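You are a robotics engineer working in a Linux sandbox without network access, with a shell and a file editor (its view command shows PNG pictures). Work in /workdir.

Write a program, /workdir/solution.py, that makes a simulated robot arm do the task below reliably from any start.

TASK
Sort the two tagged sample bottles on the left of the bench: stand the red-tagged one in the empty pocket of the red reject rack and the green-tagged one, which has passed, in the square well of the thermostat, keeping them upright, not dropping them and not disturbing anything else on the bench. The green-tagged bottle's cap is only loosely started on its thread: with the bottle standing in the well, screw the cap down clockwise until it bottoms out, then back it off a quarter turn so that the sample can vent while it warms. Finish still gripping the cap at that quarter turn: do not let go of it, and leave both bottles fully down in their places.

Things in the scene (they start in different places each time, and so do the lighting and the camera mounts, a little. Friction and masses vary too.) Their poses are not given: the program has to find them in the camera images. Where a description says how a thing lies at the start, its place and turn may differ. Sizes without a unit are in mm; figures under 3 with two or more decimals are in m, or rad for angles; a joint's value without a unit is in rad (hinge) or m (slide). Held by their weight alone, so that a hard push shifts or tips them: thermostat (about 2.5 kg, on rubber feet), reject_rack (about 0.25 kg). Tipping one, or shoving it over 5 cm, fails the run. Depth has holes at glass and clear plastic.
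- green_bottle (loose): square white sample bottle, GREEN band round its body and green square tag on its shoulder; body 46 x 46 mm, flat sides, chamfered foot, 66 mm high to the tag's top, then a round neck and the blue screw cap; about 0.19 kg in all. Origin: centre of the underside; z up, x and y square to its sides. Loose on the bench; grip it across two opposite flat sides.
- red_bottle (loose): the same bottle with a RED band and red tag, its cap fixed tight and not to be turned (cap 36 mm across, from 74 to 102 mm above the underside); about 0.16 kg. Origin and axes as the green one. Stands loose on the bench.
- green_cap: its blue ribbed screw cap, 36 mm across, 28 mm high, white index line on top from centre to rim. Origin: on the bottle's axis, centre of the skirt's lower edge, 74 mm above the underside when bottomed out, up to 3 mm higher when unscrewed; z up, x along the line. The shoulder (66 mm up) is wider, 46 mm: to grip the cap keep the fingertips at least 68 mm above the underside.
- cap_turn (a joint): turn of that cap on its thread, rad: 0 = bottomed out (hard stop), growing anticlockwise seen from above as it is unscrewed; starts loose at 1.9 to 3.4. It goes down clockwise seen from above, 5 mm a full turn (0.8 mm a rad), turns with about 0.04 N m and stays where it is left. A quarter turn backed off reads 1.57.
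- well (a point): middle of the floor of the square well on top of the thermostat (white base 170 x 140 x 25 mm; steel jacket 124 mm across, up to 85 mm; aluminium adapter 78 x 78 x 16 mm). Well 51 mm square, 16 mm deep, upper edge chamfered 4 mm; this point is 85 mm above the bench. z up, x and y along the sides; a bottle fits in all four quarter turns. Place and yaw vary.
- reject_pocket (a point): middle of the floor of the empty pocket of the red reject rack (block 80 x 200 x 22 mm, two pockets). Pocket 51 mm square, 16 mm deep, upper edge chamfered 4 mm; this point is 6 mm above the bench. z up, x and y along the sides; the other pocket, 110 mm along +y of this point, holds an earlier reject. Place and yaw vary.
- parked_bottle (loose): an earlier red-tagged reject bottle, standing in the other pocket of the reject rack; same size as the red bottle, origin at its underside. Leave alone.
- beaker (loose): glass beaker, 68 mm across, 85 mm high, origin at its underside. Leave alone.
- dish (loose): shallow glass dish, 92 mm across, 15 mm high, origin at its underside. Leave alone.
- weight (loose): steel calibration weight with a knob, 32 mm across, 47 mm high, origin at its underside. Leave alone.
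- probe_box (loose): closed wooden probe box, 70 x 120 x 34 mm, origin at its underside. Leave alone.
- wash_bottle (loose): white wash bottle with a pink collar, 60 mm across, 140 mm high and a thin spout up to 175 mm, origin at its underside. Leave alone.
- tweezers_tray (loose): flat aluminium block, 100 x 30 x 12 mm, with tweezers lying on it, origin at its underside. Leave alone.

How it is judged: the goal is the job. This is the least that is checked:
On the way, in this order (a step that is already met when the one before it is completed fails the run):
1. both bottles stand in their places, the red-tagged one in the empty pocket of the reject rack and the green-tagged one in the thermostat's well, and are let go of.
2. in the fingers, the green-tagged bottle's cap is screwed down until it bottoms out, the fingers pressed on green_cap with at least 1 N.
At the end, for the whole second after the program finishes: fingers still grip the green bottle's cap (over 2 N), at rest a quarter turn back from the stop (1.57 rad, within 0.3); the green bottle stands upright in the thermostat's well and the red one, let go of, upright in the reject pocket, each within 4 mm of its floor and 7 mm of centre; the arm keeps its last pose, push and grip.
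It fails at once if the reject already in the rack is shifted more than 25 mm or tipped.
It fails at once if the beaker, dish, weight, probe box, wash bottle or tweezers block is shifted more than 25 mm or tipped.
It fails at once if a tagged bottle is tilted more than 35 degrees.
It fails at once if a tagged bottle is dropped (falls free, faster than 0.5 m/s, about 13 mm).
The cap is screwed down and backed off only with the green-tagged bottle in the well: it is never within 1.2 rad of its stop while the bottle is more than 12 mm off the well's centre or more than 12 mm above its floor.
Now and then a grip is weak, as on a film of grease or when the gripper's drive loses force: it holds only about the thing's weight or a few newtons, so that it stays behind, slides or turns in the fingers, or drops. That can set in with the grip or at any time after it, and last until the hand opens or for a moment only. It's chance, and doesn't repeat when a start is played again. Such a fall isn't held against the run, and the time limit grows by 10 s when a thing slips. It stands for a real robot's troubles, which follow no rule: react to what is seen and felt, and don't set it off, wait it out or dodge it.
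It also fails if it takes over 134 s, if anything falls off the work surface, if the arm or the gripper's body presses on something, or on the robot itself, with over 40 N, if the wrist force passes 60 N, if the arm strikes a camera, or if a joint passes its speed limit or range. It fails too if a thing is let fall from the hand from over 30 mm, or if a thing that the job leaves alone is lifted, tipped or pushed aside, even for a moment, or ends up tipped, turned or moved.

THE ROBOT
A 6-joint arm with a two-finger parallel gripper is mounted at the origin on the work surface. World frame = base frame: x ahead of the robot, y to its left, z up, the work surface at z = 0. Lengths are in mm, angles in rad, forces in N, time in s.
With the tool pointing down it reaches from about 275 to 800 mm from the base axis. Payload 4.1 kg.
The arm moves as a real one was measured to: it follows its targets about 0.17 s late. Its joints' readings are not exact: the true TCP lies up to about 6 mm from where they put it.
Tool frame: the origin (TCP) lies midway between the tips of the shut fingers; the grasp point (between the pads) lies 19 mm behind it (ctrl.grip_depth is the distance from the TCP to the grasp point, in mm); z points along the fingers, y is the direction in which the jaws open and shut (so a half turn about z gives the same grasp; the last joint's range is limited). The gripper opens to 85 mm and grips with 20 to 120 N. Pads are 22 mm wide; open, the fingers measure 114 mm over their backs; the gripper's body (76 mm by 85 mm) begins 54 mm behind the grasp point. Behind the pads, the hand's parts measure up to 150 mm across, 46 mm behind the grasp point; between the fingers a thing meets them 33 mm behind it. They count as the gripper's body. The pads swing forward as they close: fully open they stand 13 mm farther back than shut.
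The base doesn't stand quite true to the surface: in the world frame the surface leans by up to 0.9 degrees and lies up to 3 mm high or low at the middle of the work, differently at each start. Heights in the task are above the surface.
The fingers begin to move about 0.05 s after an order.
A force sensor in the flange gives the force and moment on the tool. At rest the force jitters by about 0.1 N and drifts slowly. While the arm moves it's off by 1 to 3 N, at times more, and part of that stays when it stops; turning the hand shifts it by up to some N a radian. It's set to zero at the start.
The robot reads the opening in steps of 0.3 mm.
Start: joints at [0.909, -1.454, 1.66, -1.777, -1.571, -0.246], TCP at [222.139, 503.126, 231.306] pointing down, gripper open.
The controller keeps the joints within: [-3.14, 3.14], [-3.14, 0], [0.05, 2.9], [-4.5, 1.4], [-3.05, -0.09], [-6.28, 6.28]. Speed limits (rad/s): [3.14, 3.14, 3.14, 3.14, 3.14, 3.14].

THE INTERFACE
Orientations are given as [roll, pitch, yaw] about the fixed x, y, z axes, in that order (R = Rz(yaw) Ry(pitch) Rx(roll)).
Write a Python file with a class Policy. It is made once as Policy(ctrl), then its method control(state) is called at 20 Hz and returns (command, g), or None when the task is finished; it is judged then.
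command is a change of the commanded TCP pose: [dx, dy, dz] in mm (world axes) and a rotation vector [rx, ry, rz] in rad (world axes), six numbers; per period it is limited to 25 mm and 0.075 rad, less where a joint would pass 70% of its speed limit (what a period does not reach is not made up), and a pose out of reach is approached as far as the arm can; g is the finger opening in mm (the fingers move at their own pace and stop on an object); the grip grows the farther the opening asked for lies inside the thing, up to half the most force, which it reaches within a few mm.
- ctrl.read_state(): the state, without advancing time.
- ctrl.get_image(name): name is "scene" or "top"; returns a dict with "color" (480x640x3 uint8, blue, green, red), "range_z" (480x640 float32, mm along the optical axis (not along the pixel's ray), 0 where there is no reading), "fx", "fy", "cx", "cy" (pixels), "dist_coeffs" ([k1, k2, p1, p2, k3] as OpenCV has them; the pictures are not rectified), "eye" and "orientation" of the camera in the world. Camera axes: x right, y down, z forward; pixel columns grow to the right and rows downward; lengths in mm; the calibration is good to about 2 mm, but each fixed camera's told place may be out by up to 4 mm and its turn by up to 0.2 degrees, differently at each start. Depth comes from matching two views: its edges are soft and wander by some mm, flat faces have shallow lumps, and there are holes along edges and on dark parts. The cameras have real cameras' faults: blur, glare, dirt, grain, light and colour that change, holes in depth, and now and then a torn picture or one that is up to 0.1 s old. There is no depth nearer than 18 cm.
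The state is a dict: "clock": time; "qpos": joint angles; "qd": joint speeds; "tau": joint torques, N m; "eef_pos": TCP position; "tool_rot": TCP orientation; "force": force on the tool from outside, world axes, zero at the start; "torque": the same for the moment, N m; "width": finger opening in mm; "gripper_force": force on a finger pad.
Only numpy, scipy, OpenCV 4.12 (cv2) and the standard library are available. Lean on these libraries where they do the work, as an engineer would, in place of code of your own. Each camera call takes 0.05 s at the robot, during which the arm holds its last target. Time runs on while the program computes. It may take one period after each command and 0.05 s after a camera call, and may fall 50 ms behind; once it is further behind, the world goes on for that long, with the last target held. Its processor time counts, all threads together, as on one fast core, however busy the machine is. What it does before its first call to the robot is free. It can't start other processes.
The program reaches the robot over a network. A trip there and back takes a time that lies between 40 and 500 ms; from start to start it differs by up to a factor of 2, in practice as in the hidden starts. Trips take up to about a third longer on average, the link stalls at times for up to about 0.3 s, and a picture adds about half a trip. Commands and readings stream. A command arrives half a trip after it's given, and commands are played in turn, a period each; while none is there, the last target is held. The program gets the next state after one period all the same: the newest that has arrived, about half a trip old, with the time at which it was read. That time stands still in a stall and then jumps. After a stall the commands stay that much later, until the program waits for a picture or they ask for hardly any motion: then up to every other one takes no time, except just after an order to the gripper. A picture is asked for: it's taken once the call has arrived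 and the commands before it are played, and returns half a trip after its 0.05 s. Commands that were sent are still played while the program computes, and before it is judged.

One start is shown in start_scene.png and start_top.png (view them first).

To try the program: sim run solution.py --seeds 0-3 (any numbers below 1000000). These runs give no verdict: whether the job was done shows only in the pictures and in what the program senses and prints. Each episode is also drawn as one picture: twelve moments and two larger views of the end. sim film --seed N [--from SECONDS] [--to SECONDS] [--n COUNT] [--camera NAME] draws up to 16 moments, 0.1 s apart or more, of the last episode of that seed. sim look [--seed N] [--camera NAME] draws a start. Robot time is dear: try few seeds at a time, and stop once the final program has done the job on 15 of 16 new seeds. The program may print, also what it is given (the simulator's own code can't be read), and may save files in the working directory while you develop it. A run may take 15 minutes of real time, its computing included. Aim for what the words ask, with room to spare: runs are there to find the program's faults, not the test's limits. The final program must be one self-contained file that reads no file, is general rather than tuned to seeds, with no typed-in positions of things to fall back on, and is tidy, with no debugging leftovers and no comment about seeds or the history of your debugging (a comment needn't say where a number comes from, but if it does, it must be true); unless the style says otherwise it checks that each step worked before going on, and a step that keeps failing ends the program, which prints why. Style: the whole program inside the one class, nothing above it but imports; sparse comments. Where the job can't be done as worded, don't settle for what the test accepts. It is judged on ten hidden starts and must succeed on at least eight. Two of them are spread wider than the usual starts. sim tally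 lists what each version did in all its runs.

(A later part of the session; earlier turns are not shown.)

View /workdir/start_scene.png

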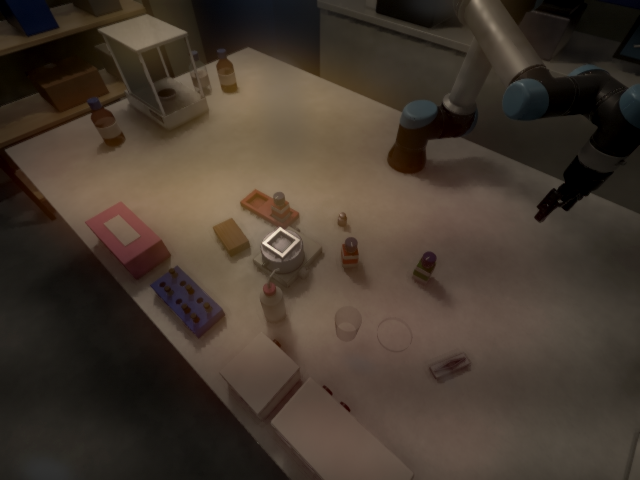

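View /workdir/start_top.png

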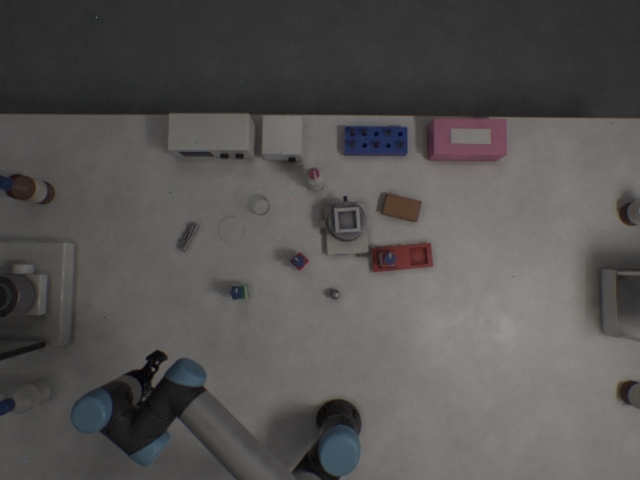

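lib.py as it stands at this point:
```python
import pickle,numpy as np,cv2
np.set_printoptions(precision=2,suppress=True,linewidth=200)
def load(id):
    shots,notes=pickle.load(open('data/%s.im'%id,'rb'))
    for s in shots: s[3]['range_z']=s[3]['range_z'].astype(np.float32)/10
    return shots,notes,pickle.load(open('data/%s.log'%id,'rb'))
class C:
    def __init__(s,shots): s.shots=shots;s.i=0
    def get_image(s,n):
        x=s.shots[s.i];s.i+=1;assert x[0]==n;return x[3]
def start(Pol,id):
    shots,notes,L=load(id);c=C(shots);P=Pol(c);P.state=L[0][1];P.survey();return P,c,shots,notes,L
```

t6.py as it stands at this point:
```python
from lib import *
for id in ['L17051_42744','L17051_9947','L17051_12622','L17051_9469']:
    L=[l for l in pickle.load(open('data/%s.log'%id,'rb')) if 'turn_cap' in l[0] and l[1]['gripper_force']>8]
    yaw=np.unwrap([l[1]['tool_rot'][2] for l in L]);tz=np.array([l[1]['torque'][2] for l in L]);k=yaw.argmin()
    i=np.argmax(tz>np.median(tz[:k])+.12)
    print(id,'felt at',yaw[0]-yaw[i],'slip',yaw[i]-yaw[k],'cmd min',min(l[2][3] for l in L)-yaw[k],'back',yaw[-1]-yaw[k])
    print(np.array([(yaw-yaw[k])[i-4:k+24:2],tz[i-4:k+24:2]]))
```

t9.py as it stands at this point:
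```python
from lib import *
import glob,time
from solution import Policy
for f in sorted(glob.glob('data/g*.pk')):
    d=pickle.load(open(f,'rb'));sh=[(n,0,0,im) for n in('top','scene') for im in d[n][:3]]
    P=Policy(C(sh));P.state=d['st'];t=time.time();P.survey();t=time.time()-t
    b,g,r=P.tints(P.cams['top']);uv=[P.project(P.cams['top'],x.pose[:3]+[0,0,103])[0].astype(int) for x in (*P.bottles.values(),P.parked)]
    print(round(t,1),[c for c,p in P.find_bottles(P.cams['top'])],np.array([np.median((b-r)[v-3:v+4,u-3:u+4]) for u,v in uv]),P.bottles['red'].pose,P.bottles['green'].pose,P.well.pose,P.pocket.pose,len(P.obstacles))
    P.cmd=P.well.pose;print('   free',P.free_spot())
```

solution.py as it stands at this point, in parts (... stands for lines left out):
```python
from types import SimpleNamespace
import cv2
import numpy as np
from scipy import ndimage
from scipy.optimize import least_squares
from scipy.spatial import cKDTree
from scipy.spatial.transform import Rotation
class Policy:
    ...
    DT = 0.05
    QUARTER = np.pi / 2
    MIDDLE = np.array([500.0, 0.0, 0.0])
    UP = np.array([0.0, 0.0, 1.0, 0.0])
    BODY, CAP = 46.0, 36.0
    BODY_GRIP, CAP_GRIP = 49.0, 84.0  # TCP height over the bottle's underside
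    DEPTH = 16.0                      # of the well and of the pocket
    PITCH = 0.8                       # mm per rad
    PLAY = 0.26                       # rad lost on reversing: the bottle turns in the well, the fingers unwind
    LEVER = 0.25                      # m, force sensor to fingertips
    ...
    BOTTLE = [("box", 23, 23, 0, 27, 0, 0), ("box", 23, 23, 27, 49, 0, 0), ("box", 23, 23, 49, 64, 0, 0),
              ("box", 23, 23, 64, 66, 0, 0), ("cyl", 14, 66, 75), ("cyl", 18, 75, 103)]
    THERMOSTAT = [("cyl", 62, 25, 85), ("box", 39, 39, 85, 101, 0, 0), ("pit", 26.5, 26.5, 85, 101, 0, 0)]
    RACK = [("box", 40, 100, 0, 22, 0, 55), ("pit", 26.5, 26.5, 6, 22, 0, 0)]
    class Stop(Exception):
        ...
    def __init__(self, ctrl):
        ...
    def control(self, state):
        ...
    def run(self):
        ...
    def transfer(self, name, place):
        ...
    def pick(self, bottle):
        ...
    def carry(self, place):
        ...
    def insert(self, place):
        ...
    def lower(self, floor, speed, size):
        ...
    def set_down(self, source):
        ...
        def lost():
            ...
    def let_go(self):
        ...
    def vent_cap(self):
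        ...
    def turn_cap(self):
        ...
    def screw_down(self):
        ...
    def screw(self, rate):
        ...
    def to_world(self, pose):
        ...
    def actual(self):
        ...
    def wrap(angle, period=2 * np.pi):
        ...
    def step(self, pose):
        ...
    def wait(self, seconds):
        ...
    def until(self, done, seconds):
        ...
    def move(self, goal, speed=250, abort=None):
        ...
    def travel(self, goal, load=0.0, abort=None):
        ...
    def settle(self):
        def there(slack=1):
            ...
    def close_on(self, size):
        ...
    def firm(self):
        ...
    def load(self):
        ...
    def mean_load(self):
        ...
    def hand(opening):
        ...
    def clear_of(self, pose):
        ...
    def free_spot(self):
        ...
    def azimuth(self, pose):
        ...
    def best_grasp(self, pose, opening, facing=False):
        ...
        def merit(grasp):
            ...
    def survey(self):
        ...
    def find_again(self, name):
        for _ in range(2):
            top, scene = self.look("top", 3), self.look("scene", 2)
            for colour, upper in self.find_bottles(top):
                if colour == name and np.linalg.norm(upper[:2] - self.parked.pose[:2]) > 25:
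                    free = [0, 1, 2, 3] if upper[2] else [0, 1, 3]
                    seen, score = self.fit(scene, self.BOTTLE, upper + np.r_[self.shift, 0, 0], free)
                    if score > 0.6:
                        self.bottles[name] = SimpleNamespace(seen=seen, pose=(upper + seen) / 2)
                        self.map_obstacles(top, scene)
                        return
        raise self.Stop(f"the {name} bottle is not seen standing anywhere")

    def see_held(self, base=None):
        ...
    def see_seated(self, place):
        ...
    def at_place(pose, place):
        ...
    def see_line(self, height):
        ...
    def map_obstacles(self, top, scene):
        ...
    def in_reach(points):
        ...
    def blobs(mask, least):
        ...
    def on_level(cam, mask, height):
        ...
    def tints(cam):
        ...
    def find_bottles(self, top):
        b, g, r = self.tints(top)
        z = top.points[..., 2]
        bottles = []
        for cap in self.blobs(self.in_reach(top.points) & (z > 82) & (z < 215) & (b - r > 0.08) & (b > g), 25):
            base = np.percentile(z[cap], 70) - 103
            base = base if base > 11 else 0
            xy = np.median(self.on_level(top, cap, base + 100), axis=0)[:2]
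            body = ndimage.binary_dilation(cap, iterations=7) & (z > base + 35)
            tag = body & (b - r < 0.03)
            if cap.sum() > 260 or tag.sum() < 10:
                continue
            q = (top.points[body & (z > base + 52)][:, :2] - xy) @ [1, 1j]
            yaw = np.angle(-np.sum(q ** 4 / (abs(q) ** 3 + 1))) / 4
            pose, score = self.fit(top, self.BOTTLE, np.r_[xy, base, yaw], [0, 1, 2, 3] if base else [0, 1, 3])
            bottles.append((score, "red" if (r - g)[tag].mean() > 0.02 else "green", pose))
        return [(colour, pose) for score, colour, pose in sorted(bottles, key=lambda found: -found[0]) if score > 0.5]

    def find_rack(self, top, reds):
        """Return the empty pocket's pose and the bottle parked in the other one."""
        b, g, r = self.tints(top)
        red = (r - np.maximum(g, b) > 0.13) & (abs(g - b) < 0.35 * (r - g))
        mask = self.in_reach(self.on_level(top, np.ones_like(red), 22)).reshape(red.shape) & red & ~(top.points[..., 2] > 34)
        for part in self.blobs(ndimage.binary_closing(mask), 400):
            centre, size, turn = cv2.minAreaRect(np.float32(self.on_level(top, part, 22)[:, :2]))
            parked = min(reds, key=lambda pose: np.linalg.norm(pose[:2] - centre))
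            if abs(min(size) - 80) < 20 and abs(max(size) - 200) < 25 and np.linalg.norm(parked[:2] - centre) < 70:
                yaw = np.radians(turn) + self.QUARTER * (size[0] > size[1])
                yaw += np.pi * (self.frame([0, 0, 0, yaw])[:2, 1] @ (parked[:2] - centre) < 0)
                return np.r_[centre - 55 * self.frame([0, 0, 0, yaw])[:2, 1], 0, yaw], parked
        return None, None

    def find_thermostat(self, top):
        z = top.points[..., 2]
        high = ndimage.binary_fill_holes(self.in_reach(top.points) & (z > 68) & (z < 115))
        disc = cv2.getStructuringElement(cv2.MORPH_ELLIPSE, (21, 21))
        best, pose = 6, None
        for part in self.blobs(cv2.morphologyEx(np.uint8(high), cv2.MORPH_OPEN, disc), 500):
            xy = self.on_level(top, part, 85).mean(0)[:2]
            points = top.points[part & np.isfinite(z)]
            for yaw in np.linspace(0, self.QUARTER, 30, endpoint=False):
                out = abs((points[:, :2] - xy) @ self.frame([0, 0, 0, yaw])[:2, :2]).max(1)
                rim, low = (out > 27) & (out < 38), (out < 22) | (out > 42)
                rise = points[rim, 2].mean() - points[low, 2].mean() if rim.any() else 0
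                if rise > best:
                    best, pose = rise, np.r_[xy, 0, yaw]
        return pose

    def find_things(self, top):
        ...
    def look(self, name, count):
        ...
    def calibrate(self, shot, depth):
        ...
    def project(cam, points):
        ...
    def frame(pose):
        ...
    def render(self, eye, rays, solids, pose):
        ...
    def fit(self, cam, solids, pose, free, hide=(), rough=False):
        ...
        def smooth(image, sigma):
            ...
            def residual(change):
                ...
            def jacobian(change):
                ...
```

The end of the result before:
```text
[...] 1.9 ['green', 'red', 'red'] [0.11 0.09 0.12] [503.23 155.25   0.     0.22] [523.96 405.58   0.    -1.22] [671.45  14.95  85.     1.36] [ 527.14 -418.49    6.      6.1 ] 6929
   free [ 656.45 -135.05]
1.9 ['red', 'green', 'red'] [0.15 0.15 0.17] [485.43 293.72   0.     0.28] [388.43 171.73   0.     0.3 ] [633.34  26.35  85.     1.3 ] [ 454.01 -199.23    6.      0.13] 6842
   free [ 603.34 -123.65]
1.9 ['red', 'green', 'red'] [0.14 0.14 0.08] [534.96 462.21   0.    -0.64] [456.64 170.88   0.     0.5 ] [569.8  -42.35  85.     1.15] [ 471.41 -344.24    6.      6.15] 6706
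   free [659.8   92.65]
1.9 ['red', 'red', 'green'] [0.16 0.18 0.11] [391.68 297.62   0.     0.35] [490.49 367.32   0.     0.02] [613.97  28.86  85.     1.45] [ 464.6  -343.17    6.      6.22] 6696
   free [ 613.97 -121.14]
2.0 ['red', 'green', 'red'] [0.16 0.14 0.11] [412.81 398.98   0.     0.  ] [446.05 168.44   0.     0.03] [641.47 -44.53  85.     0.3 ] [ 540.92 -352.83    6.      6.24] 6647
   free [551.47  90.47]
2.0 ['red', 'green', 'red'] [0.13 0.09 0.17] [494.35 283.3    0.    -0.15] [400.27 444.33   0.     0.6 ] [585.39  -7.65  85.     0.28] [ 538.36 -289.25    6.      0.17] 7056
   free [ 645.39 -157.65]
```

```bash
cd /workdir; cat > edit2.py <<'E'
s=open('solution.py').read()
a=s.index("        z = top.points[..., 2]\n        bottles = []");b=s.index("            q = (top.points[body")
s=s[:a]+'''        z = top.points[..., 2]
        filled = np.where(np.isnan(z), cv2.medianBlur(np.float32(np.nan_to_num(z)), 5), z).astype(np.float32)
        rise = cv2.morphologyEx(filled, cv2.MORPH_TOPHAT, np.ones((23, 23)))
        bottles = []
        for peak in self.blobs(self.in_reach(top.points) & (z < 220) & (rise > 72), 25):
            cap = peak & (z > np.percentile(z[peak], 90) - 14)
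            base = np.percentile(z[cap], 70) - 103
            base = base if base > 11 else 0
            xy = self.on_level(top, cap, base + 100).mean(0)[:2]
            body = ndimage.binary_dilation(cap, iterations=7) & (z > base + 35)
            tag = body & ~cap & (b - r < 0.03)
            if peak.sum() > 400 or tag.sum() < 10 or np.median((b - r)[cap]) < 0.025:
                continue
'''+s[b:]
open('solution.py','w').write(s)
E
python3 edit2.py; export OMP_NUM_THREADS=1 OPENBLAS_NUM_THREADS=1; python3 t9.py | grep -v free
cat > t10.py <<'E'
from lib import *
import glob,time
from solution import Policy
class Q(Policy):
    def fit(s,cam,solids,pose,*a,**k):
        r=super().fit(cam,solids,pose,*a,**k);s.o.append((r[0][:3].round(),round(float(r[1]),2)));return r
for id in ['L17051_42744','L17051_9947','L17051_12622','L17051_9469']:
    Q.o=[];P,c,shots,notes,L=start(Q,id);c.i=len(shots)-3;top=P.look('top',3);Q.o.clear();print(P.find_bottles(top),Q.o)
rng=np.random.default_rng(0)
for f in sorted(glob.glob('data/g*.pk')):
    d=pickle.load(open(f,'rb'));ref=None
    for k in range(3):
        sh=[(n,0,0,dict(im)) for n in('top','scene') for im in d[n][k:k+3]]
        if k:
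            gain=rng.uniform(.75,1.25,3)*(.35,1.5)[k-1]
            for s in sh: s[3]['color']=np.clip(s[3]['color']*gain+rng.normal(0,3,(480,640,3))+8*(k==1),0,255).astype(np.uint8)
        P=Policy(C(sh));P.state=d['st']
        try: P.survey()
        except Exception as e: print(f,k,'FAIL',repr(e));continue
        o=np.array([x.seen for x in (*P.bottles.values(),P.well,P.pocket)])
        if ref is None: ref=o
        else: print(k,np.linalg.norm((o-ref)[:,:2],axis=1),P.wrap((o-ref)[:,3],np.pi/2))
E
python3 t10.py
```

```text
2.0 ['red', 'green', 'red'] [0.09 0.11 0.18] [501.4  296.14   0.    -0.3 ] [540.22 125.34   0.    -0.17] [628.94  -5.62  85.     0.09] [ 562.22 -409.47    6.      6.15] 6685
2.3 ['red', 'green', 'red'] [0.16 0.15 0.17] [605.83 224.32   0.    -0.34] [454.59 399.73   0.     0.06] [468.07  23.01  85.     1.16] [ 465.12 -391.27    6.      6.1 ] 6766
1.9 ['red', 'green', 'red'] [0.15 0.12 0.15] [443.08 150.58   0.    -0.16] [453.51 258.25   0.     0.43] [ 533.24 -164.38   85.      1.08] [ 441.71 -407.41    6.      0.09] 6516
2.0 ['green', 'red', 'red'] [0.11 0.11 0.1 ] [484.87 304.15   0.     0.06] [429.5  115.04   0.    -0.55] [638.43  24.35  85.     0.45] [ 462.72 -294.68    6.      6.25] 6845
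1.7 ['green', 'red', 'red'] [0.11 0.09 0.12] [503.24 155.5    0.     0.22] [524.02 405.62   0.     0.35] [671.47  14.91  85.     1.36] [ 527.27 -418.6     6.      6.1 ] 6929
1.7 ['red', 'green', 'red'] [0.15 0.15 0.17] [485.55 293.6    0.     0.28] [388.36 171.69   0.     0.3 ] [633.37  26.36  85.     1.3 ] [ 454.07 -199.19    6.      0.13] 6842
1.8 ['red', 'green', 'red'] [0.15 0.14 0.08] [534.8  462.21   0.    -0.64] [456.69 170.74   0.     0.5 ] [569.78 -42.3   85.     1.15] [ 471.43 -344.24    6.      6.15] 6706
1.9 ['red', 'green', 'red'] [0.16 0.18 0.11] [391.82 297.66   0.     0.35] [490.4  367.51   0.     0.02] [613.96  28.9   85.     1.45] [ 464.61 -343.11    6.      6.22] 6696
2.3 ['red', 'red', 'green'] [0.16 0.14 0.11] [412.74 398.79   0.     0.  ] [446.03 168.93   0.     0.03] [641.49 -44.58  85.     0.3 ] [ 540.92 -352.84    6.      6.24] 6647
2.0 ['red', 'green', 'red'] [0.13 0.09 0.17] [494.46 283.36   0.    -0.15] [400.28 444.41   0.     0.6 ] [585.4   -7.7   85.     0.28] [ 538.34 -289.32    6.      0.17] 7056
[('red', array([ 574.57, -305.23,    0.  ,   -0.18])), ('red', array([ 557.9 , -415.2 ,    0.  ,   -0.16])), ('green', array([626.45, -10.81,  82.46,   0.12]))] [(array([626., -11.,  82.]), 0.81), (array([ 575., -305.,    0.]), 0.95), (array([ 558., -415.,    0.]), 0.88)]
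[('red', array([ 483.78, -234.51,    0.  ,   -0.22])), ('red', array([ 467.73, -344.85,    0.  ,   -0.08])), ('green', array([568.57, -41.44,  85.78,  -0.39]))] [(array([569., -41.,  86.]), 0.85), (array([ 484., -235.,    0.]), 0.95), (array([ 468., -345.,    0.]), 0.91)]
[('red', array([ 542.75, -305.83,    0.  ,   -0.19])), ('red', array([ 521.79, -416.36,    0.  ,   -0.18])), ('green', array([668.14,  16.77,  85.25,  -0.01]))] [(array([668.,  17.,  85.]), 0.84), (array([ 543., -306.,    0.]), 0.94), (array([ 522., -416.,    0.]), 0.91)]
[('red', array([ 468.69, -235.37,    0.  ,   -0.01])), ('red', array([ 462.22, -340.44,    0.  ,   -0.29])), ('green', array([611.88,  29.48,  84.89,  -0.01]))] [(array([612.,  29.,  85.]), 0.77), (array([ 469., -235.,    0.]), 0.96), (array([ 462., -340.,    0.]), 0.9)]
1 [0.38 0.31 0.37 0.49] [-0.    0.02 -0.01 -0.  ]
2 [0.23 0.04 0.06 0.18] [ 0.    0.02 -0.01 -0.  ]
1 [0.14 0.23 0.62 0.37] [ 0.01 -0.02 -0.   -0.  ]
2 [0.29 0.21 0.06 0.11] [ 0.   -0.01 -0.   -0.  ]
data/g2_66442.pk 1 FAIL IndexError('list index out of range')
2 [0.13 0.13 0.12 0.24] [-0.01 -0.01  0.    0.  ]
1 [0.75 0.62 0.35 0.38] [ 0.02  0.03 -0.01 -0.  ]
2 [0.47 0.19 0.26 0.14] [ 0.02  0.01 -0.    0.  ]
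1 [0.25 0.5  0.31 0.24] [ 0.01  0.01 -0.    0.  ]
2 [0.1  0.62 0.19 0.36] [-0.  0. -0. -0.]
1 [0.37 0.08 0.68 0.42] [ 0.   -0.    0.01 -0.  ]
2 [0.07 0.18 0.11 0.07] [ 0.  0.  0. -0.]
1 [0.27 0.1  0.5  0.14] [-0.01  0.01  0.    0.  ]
2 [0.27 0.08 0.26 0.06] [0.   0.02 0.   0.  ]
1 [0.37 0.09 0.06 0.1 ] [-0.   -0.02  0.01  0.  ]
2 [0.24 0.07 0.18 0.57] [ 0.01 -0.   -0.    0.  ]
1 [0.28 0.57 0.17 0.12] [ 0. -0. -0.  0.]
2 [0.47 0.42 0.21 0.94] [ 0.02 -0.01  0.   -0.  ]
1 [0.37 0.23 0.21 0.42] [ 0.  0.  0. -0.]
data/g9_42130.pk 2 FAIL IndexError('list index out of range')
```

```bash
cd /workdir; export OMP_NUM_THREADS=1 OPENBLAS_NUM_THREADS=1; sed -i "s/except Exception as e: print(f,k,'FAIL',repr(e));continue/except Exception as e:\n            P=Q(C(sh));t=P.look('top',3);Q.o.clear();bb=P.find_bottles(t);print(f,k,gain,'FAIL',bb,Q.o,P.find_rack(t,[p for c,p in bb if c=='red']),P.find_thermostat(t));cv2.imwrite('f%d.png'%k,cv2.resize(t.color[150:330,200:500]*180,None,fx=3,fy=3));continue/" t10.py; python3 t10.py | grep FAIL; python3 -c "
import cv2,numpy as np;cv2.imwrite('a.png',np.hstack([cv2.imread('f1.png'),cv2.imread('f2.png')]))"
```

View /workdir/a.png

```text
data/g2_66442.pk 1 [0.28 0.36 0.35] FAIL [('red', array([ 440.88, -293.69,    0.  ,    0.1 ])), ('green', array([457.03, 259.63,   0.  ,   0.45])), ('red', array([447.03, 151.94,   0.  ,  -0.16]))] [(array([457., 260.,   0.]), 0.81), (array([447., 152.,   0.]), 0.79), (array([ 441., -294.,    0.]), 0.89)] (None, None) [ 542.25 -161.93    0.      1.1 ]
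data/g9_42130.pk 2 [1.85 1.33 1.41] FAIL [('red', array([ 526.56, -182.55,    0.  ,    0.17])), ('red', array([498.08, 281.96,   0.  ,  -0.13]))] [(array([ 527., -183.,    0.]), 0.93), (array([498., 282.,   0.]), 0.84)] (array([ 545.14, -288.29,    0.  ,    0.17]), array([ 526.56, -182.55,    0.  ,    0.17])) [592.63  -8.11   0.     0.26]
[ WARN:0@30.992] global loadsave.cpp:1063 imwrite_ Unsupported depth image for selected encoder is fallbacked to CV_8U.
```

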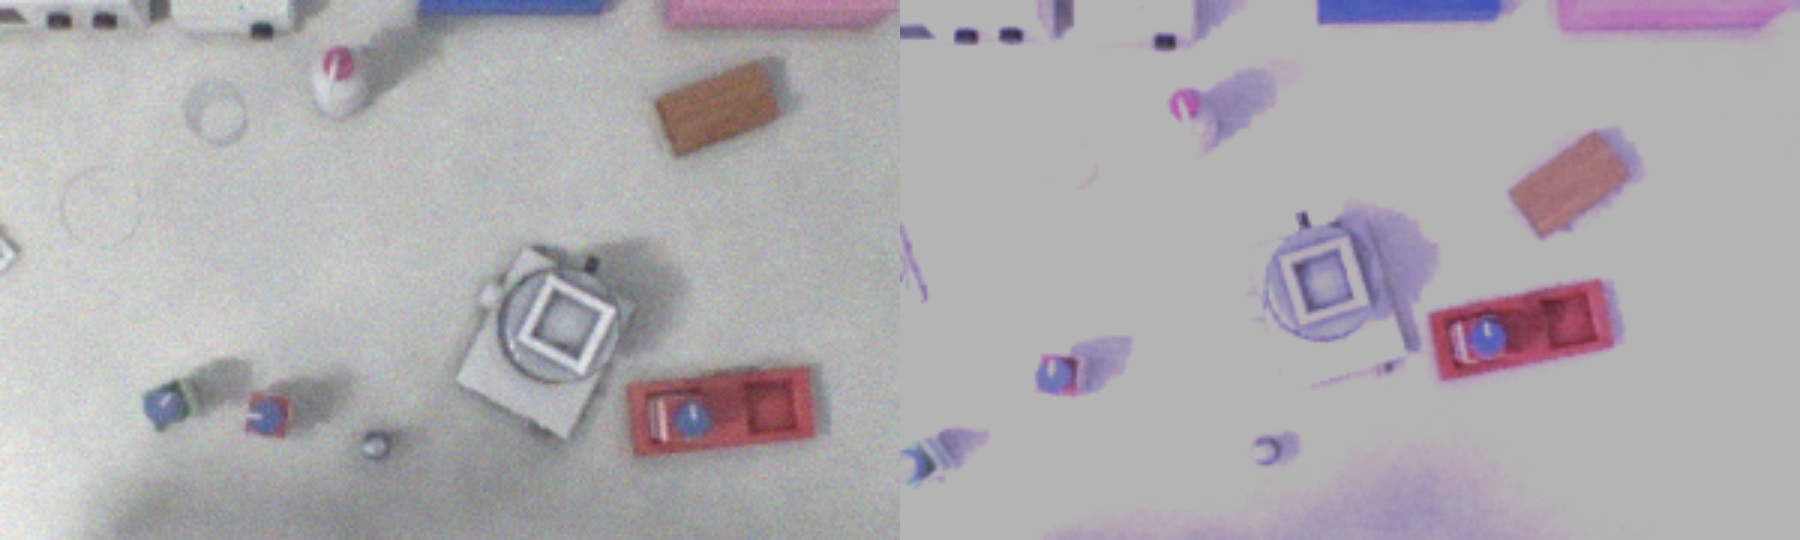

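```bash
cd /workdir; cat > edit3.py <<'E'
s=open('solution.py').read()
s=s.replace('''            tag = body & ~cap & (b - r < 0.03)
            if peak.sum() > 400 or tag.sum() < 10 or np.median((b - r)[cap]) < 0.025:''','''            blue = np.median((b - r)[cap])
            tag = body & ~cap & (b - r < blue / 2)
            if peak.sum() > 400 or tag.sum() < 10 or blue < 0.025:''')
a=s.index("        red = (r - np.maximum");b=s.index("            centre, size, turn")
s=s[:a]+'''        low = self.in_reach(top.eye - top.rays * top.eye[2] / top.rays[..., 2:]) & ~(top.points[..., 2] > 34)
        redness = (r - np.maximum(g, b)) * (low & (abs(g - b) < 0.35 * (r - g)))
        for part in (blob for level in (0.13, 0.07, 0.2) for blob in self.blobs(ndimage.binary_closing(redness > level), 400)):
'''+s[b:]
s=s.replace('''                    free = [0, 1, 2, 3] if upper[2] else [0, 1, 3]
                    seen, score = self.fit(scene, self.BOTTLE, upper + np.r_[self.shift, 0, 0], free)
                    if score > 0.6:
''','''                    if np.linalg.norm(upper[:2] - self.pocket.pose[:2]) < 20:
                        upper[2] = max(upper[2], self.pocket.pose[2])
                    free = [0, 1, 2, 3] if upper[2] else [0, 1, 3]
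                    seen, score = self.fit(scene, self.BOTTLE, upper + np.r_[self.shift, 0, 0], free)
                    if score > 0.6:
''')
open('solution.py','w').write(s)
E
python3 edit3.py; export OMP_NUM_THREADS=1 OPENBLAS_NUM_THREADS=1; python3 t10.py | grep -c FAIL; cat solution.py devtail.py > dev.py; sim run dev.py --seeds 10-15
```

```text
1
seed 10: ran (80.34 s, 6.03 s of it while the program computed)
  peaks (forces smoothed over 0.04 s; joint_speed as a share of its limit): {'wrist_N': 14.2, 'joint_speed': 0.42}
  printed:
    LOG L18054_19966
      held t=16.9 [  0.17   3.99 -49.19   0.  ] [0.95, 0.95, 0.95] [0.]
      lower t=23.9 0.6 [-1.42  1.06  4.29] gf 15 bias [0.17 3.99]
      seated t=26.1 [ 0.21 -1.13 -0.2   0.  ] 0.9
      held t=36.5 [ -0.8    2.32 -49.56   0.  ] [0.96, 0.92, 0.96] [0.02]
      held t=42.9 [ -0.86   5.47 -48.77   0.  ] [0.94, 0.94, 0.94] [-0.01]
      lower t=49.9 0.3 [-1.15  0.25  4.2 ] gf 15 bias [-0.83  3.9 ]
      seated t=52.3 [ 1.62 -1.37  0.26  0.01] 0.94
      seated t=56.0 [ 1.62 -1.36  0.21  0.  ] 0.94
      screwed t=68.0 3.345145025256428 [583.6   15.   166.06   1.52]
      screwed t=73.1 0.07166382728326459 [583.59  14.76 166.72   2.11]
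    cap: seen 1.53 rad off its stop
seed 11: ran (68.9 s, 5.41 s of it while the program computed)
  peaks (forces smoothed over 0.04 s; joint_speed as a share of its limit): {'wrist_N': 15.84, 'joint_speed': 0.42}
  printed:
    LOG L18054_10045
      held t=15.6 [ -1.28   3.87 -49.75   0.  ] [0.94, 0.94, 0.95] [0.05]
      lower t=22.7 -1.7 [-1.19  0.73  5.19] gf 14 bias [-1.28  3.87]
      seated t=24.7 [ 0.03  0.24 -2.37 -0.06] 0.92
      held t=34.6 [  0.97   5.11 -49.68   0.  ] [0.95, 0.96, 0.96] [0.03]
      held t=40.6 [ -4.34  -2.   -53.66   0.  ] [0.92, 0.91, 0.96] [-0.02]
      lower t=46.9 0.3 [-0.8   0.18  4.21] gf 14 bias [-1.69  1.56]
      seated t=48.8 [ 0.95 -0.6  -0.62  0.05] 0.95
      seated t=52.2 [ 1.11 -0.34 -0.41  0.05] 0.95
      screwed t=62.1 2.4150585459691936 [ 628.54 -119.26  166.84    2.7 ]
    cap: seen 1.51 rad off its stop
seed 12: stopped at 134.01 s: out of time (134.01 s, 9.73 s of it while the program computed)
  peaks (forces smoothed over 0.04 s; joint_speed as a share of its limit): {'wrist_N': 18.16, 'joint_speed': 0.35}
  printed:
    LOG L18054_62844
      held t=14.4 [  1.12   1.21 -48.93   0.  ] [0.95, 0.95, 0.96] [0.06]
      lower t=20.5 0.9 [-1.21  0.94  5.18] gf 14 bias [1.12 1.21]
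      seated t=22.4 [-0.14  0.52  0.36 -0.  ] 0.91
      held t=33.5 None [0.92, 0.93, 0.93, 0.92, 0.93, 0.94] [0.23]
      lower t=45.7 0.3 [-1.31 -0.11  4.92] gf 15 bias [1.12 1.21]
    green bottle: not seen upright in the hand
      held t=63.0 None [0.93, 0.93, 0.95, 0.92, 0.93, 0.93] [-0.25]
      lower t=75.7 -0.8 [-1.06  0.    4.87] gf 15 bias [1.12 1.21]
    green bottle: not seen upright in the hand
      held t=93.2 None [0.93, 0.93, 0.94, 0.93, 0.93, 0.94] [0.25]
      lower t=105.2 1.0 [-0.92  0.03  4.42] gf 14 bias [1.12 1.21]
    green bottle: not seen upright in the hand
      held t=122.4 None [0.92, 0.93, 0.94, 0.92, 0.93, 0.94] [-0.23]
seed 13: ran (75.25 s, 5.55 s of it while the program computed)
  peaks (forces smoothed over 0.04 s; joint_speed as a share of its limit): {'wrist_N': 24.03, 'joint_speed': 0.49}
  printed:
    LOG L18055_28488
      held t=16.0 [ -3.78   1.56 -50.58   0.  ] [0.97, 0.97, 0.97] [0.03]
      lower t=23.4 -1.3 [-1.    1.44  5.39] gf 15 bias [-3.78  1.56]
      seated t=25.7 [ 0.81  0.31 -0.75 -0.01] 0.88
      held t=37.5 [ -3.84   2.82 -49.82   0.  ] [0.93, 0.93, 0.93] [0.02]
      held t=43.5 [ -3.12  -0.01 -49.58   0.  ] [0.94, 0.93, 0.94] [-0.03]
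      lower t=51.0 -1.1 [-1.05  0.36  4.34] gf 15 bias [-3.48  1.4 ]
      seated t=53.1 [-0.39 -0.68 -0.96 -0.04] 0.95
      seated t=56.4 [-0.1  -0.41 -0.59 -0.04] 0.95
      screwed t=68.1 3.2006541531786095 [511.77 -93.82 166.1    1.6 ]
    cap: seen 1.62 rad off its stop
seed 14: ran (71.49 s, 4.88 s of it while the program computed)
  peaks (forces smoothed over 0.04 s; joint_speed as a share of its limit): {'wrist_N': 17.11, 'joint_speed': 0.42}
  printed:
    LOG L18138_46729
      held t=13.9 [  1.34   6.48 -49.45   0.  ] [0.93, 0.93, 0.94] [0.06]
      lower t=20.6 0.2 [-2.18  2.04  8.7 ] gf 14 bias [1.34 6.48]
      seated t=22.8 [-0.14 -2.21 -1.44 -0.01] 0.88
      held t=32.3 [  0.93   1.92 -52.04   0.  ] [0.91, 0.8, 0.92] [0.01]
      held t=38.1 [ -1.92  11.82 -49.61   0.  ] [0.88, 0.79, 0.89] [-0.01]
      lower t=44.6 -0.7 [-1.34  0.5   4.07] gf 15 bias [-0.5   6.87]
      seated t=46.6 [ 0.18 -0.56  0.48 -0.03] 0.89
      seated t=49.0 [-0.06 -0.78  0.07 -0.04] 0.89
      screwed t=60.3 3.3704997452365157 [ 669.77 -141.63  166.05    1.71]
      screwed t=64.9 0.06166556284550673 [ 669.72 -141.96  166.81    2.46]
    cap: seen 1.59 rad off its stop
seed 15: ran (126.42 s, 6.76 s of it while the program computed)
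  peaks (forces smoothed over 0.04 s; joint_speed as a share of its limit): {'wrist_N': 21.73, 'joint_speed': 0.62}
  printed:
    LOG L18148_16323
      held t=17.3 [ -0.54   3.77 -51.72   0.  ] [0.93, 0.93, 0.94] [0.09]
      lower t=25.4 -0.4 [-1.08  1.33  5.01] gf 13 bias [-0.54  3.77]
      seated t=27.7 [-0.93 -1.2  -1.18 -0.01] 0.88
      held t=39.6 [ -1.12   2.15 -51.27   0.  ] [0.95, 0.91, 0.95] [0.01]
      held t=46.4 None [0.89, 0.91, 0.9, 0.89, 0.91, 0.9] [-0.21]
      lower t=58.3 8.2 [-0.99 -0.01  4.25] gf 11 bias [-1.12  2.15]
    green bottle: not seen upright in the hand
      held t=78.7 [ -1.8    0.8  -50.66   0.  ] [0.95, 0.91, 0.95] [0.03]
      held t=85.5 [  2.4    4.17 -51.57   0.  ] [0.88, 0.88, 0.89] [-0.04]
      lower t=93.4 -1.0 [-1.23  0.14  4.54] gf 14 bias [0.3  2.48]
      seated t=95.7 [-2.63  1.27 -1.3   0.  ] 0.93
      seated t=99.9 [-2.53  1.36 -0.8  -0.  ] 0.93
      screwed t=112.9 3.4448332387224645 [670.21  58.74 165.88   1.34]
      screwed t=118.5 0.06302692275768118 [670.21  58.74 166.52   2.11]
    cap: seen 1.60 rad off its stop
seed 10 drawn, picture: /workdir/pics/film_24_10.png
seed 11 drawn, picture: /workdir/pics/film_24_11.png
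seed 12 drawn, picture: /workdir/pics/film_24_12.png
seed 13 drawn, picture: /workdir/pics/film_24_13.png
seed 14 drawn, picture: /workdir/pics/film_24_14.png
seed 15 drawn, picture: /workdir/pics/film_24_15.png
6 run
[ WARN:0@88.217] global loadsave.cpp:1063 imwrite_ Unsupported depth image for selected encoder is fallbacked to CV_8U.
```

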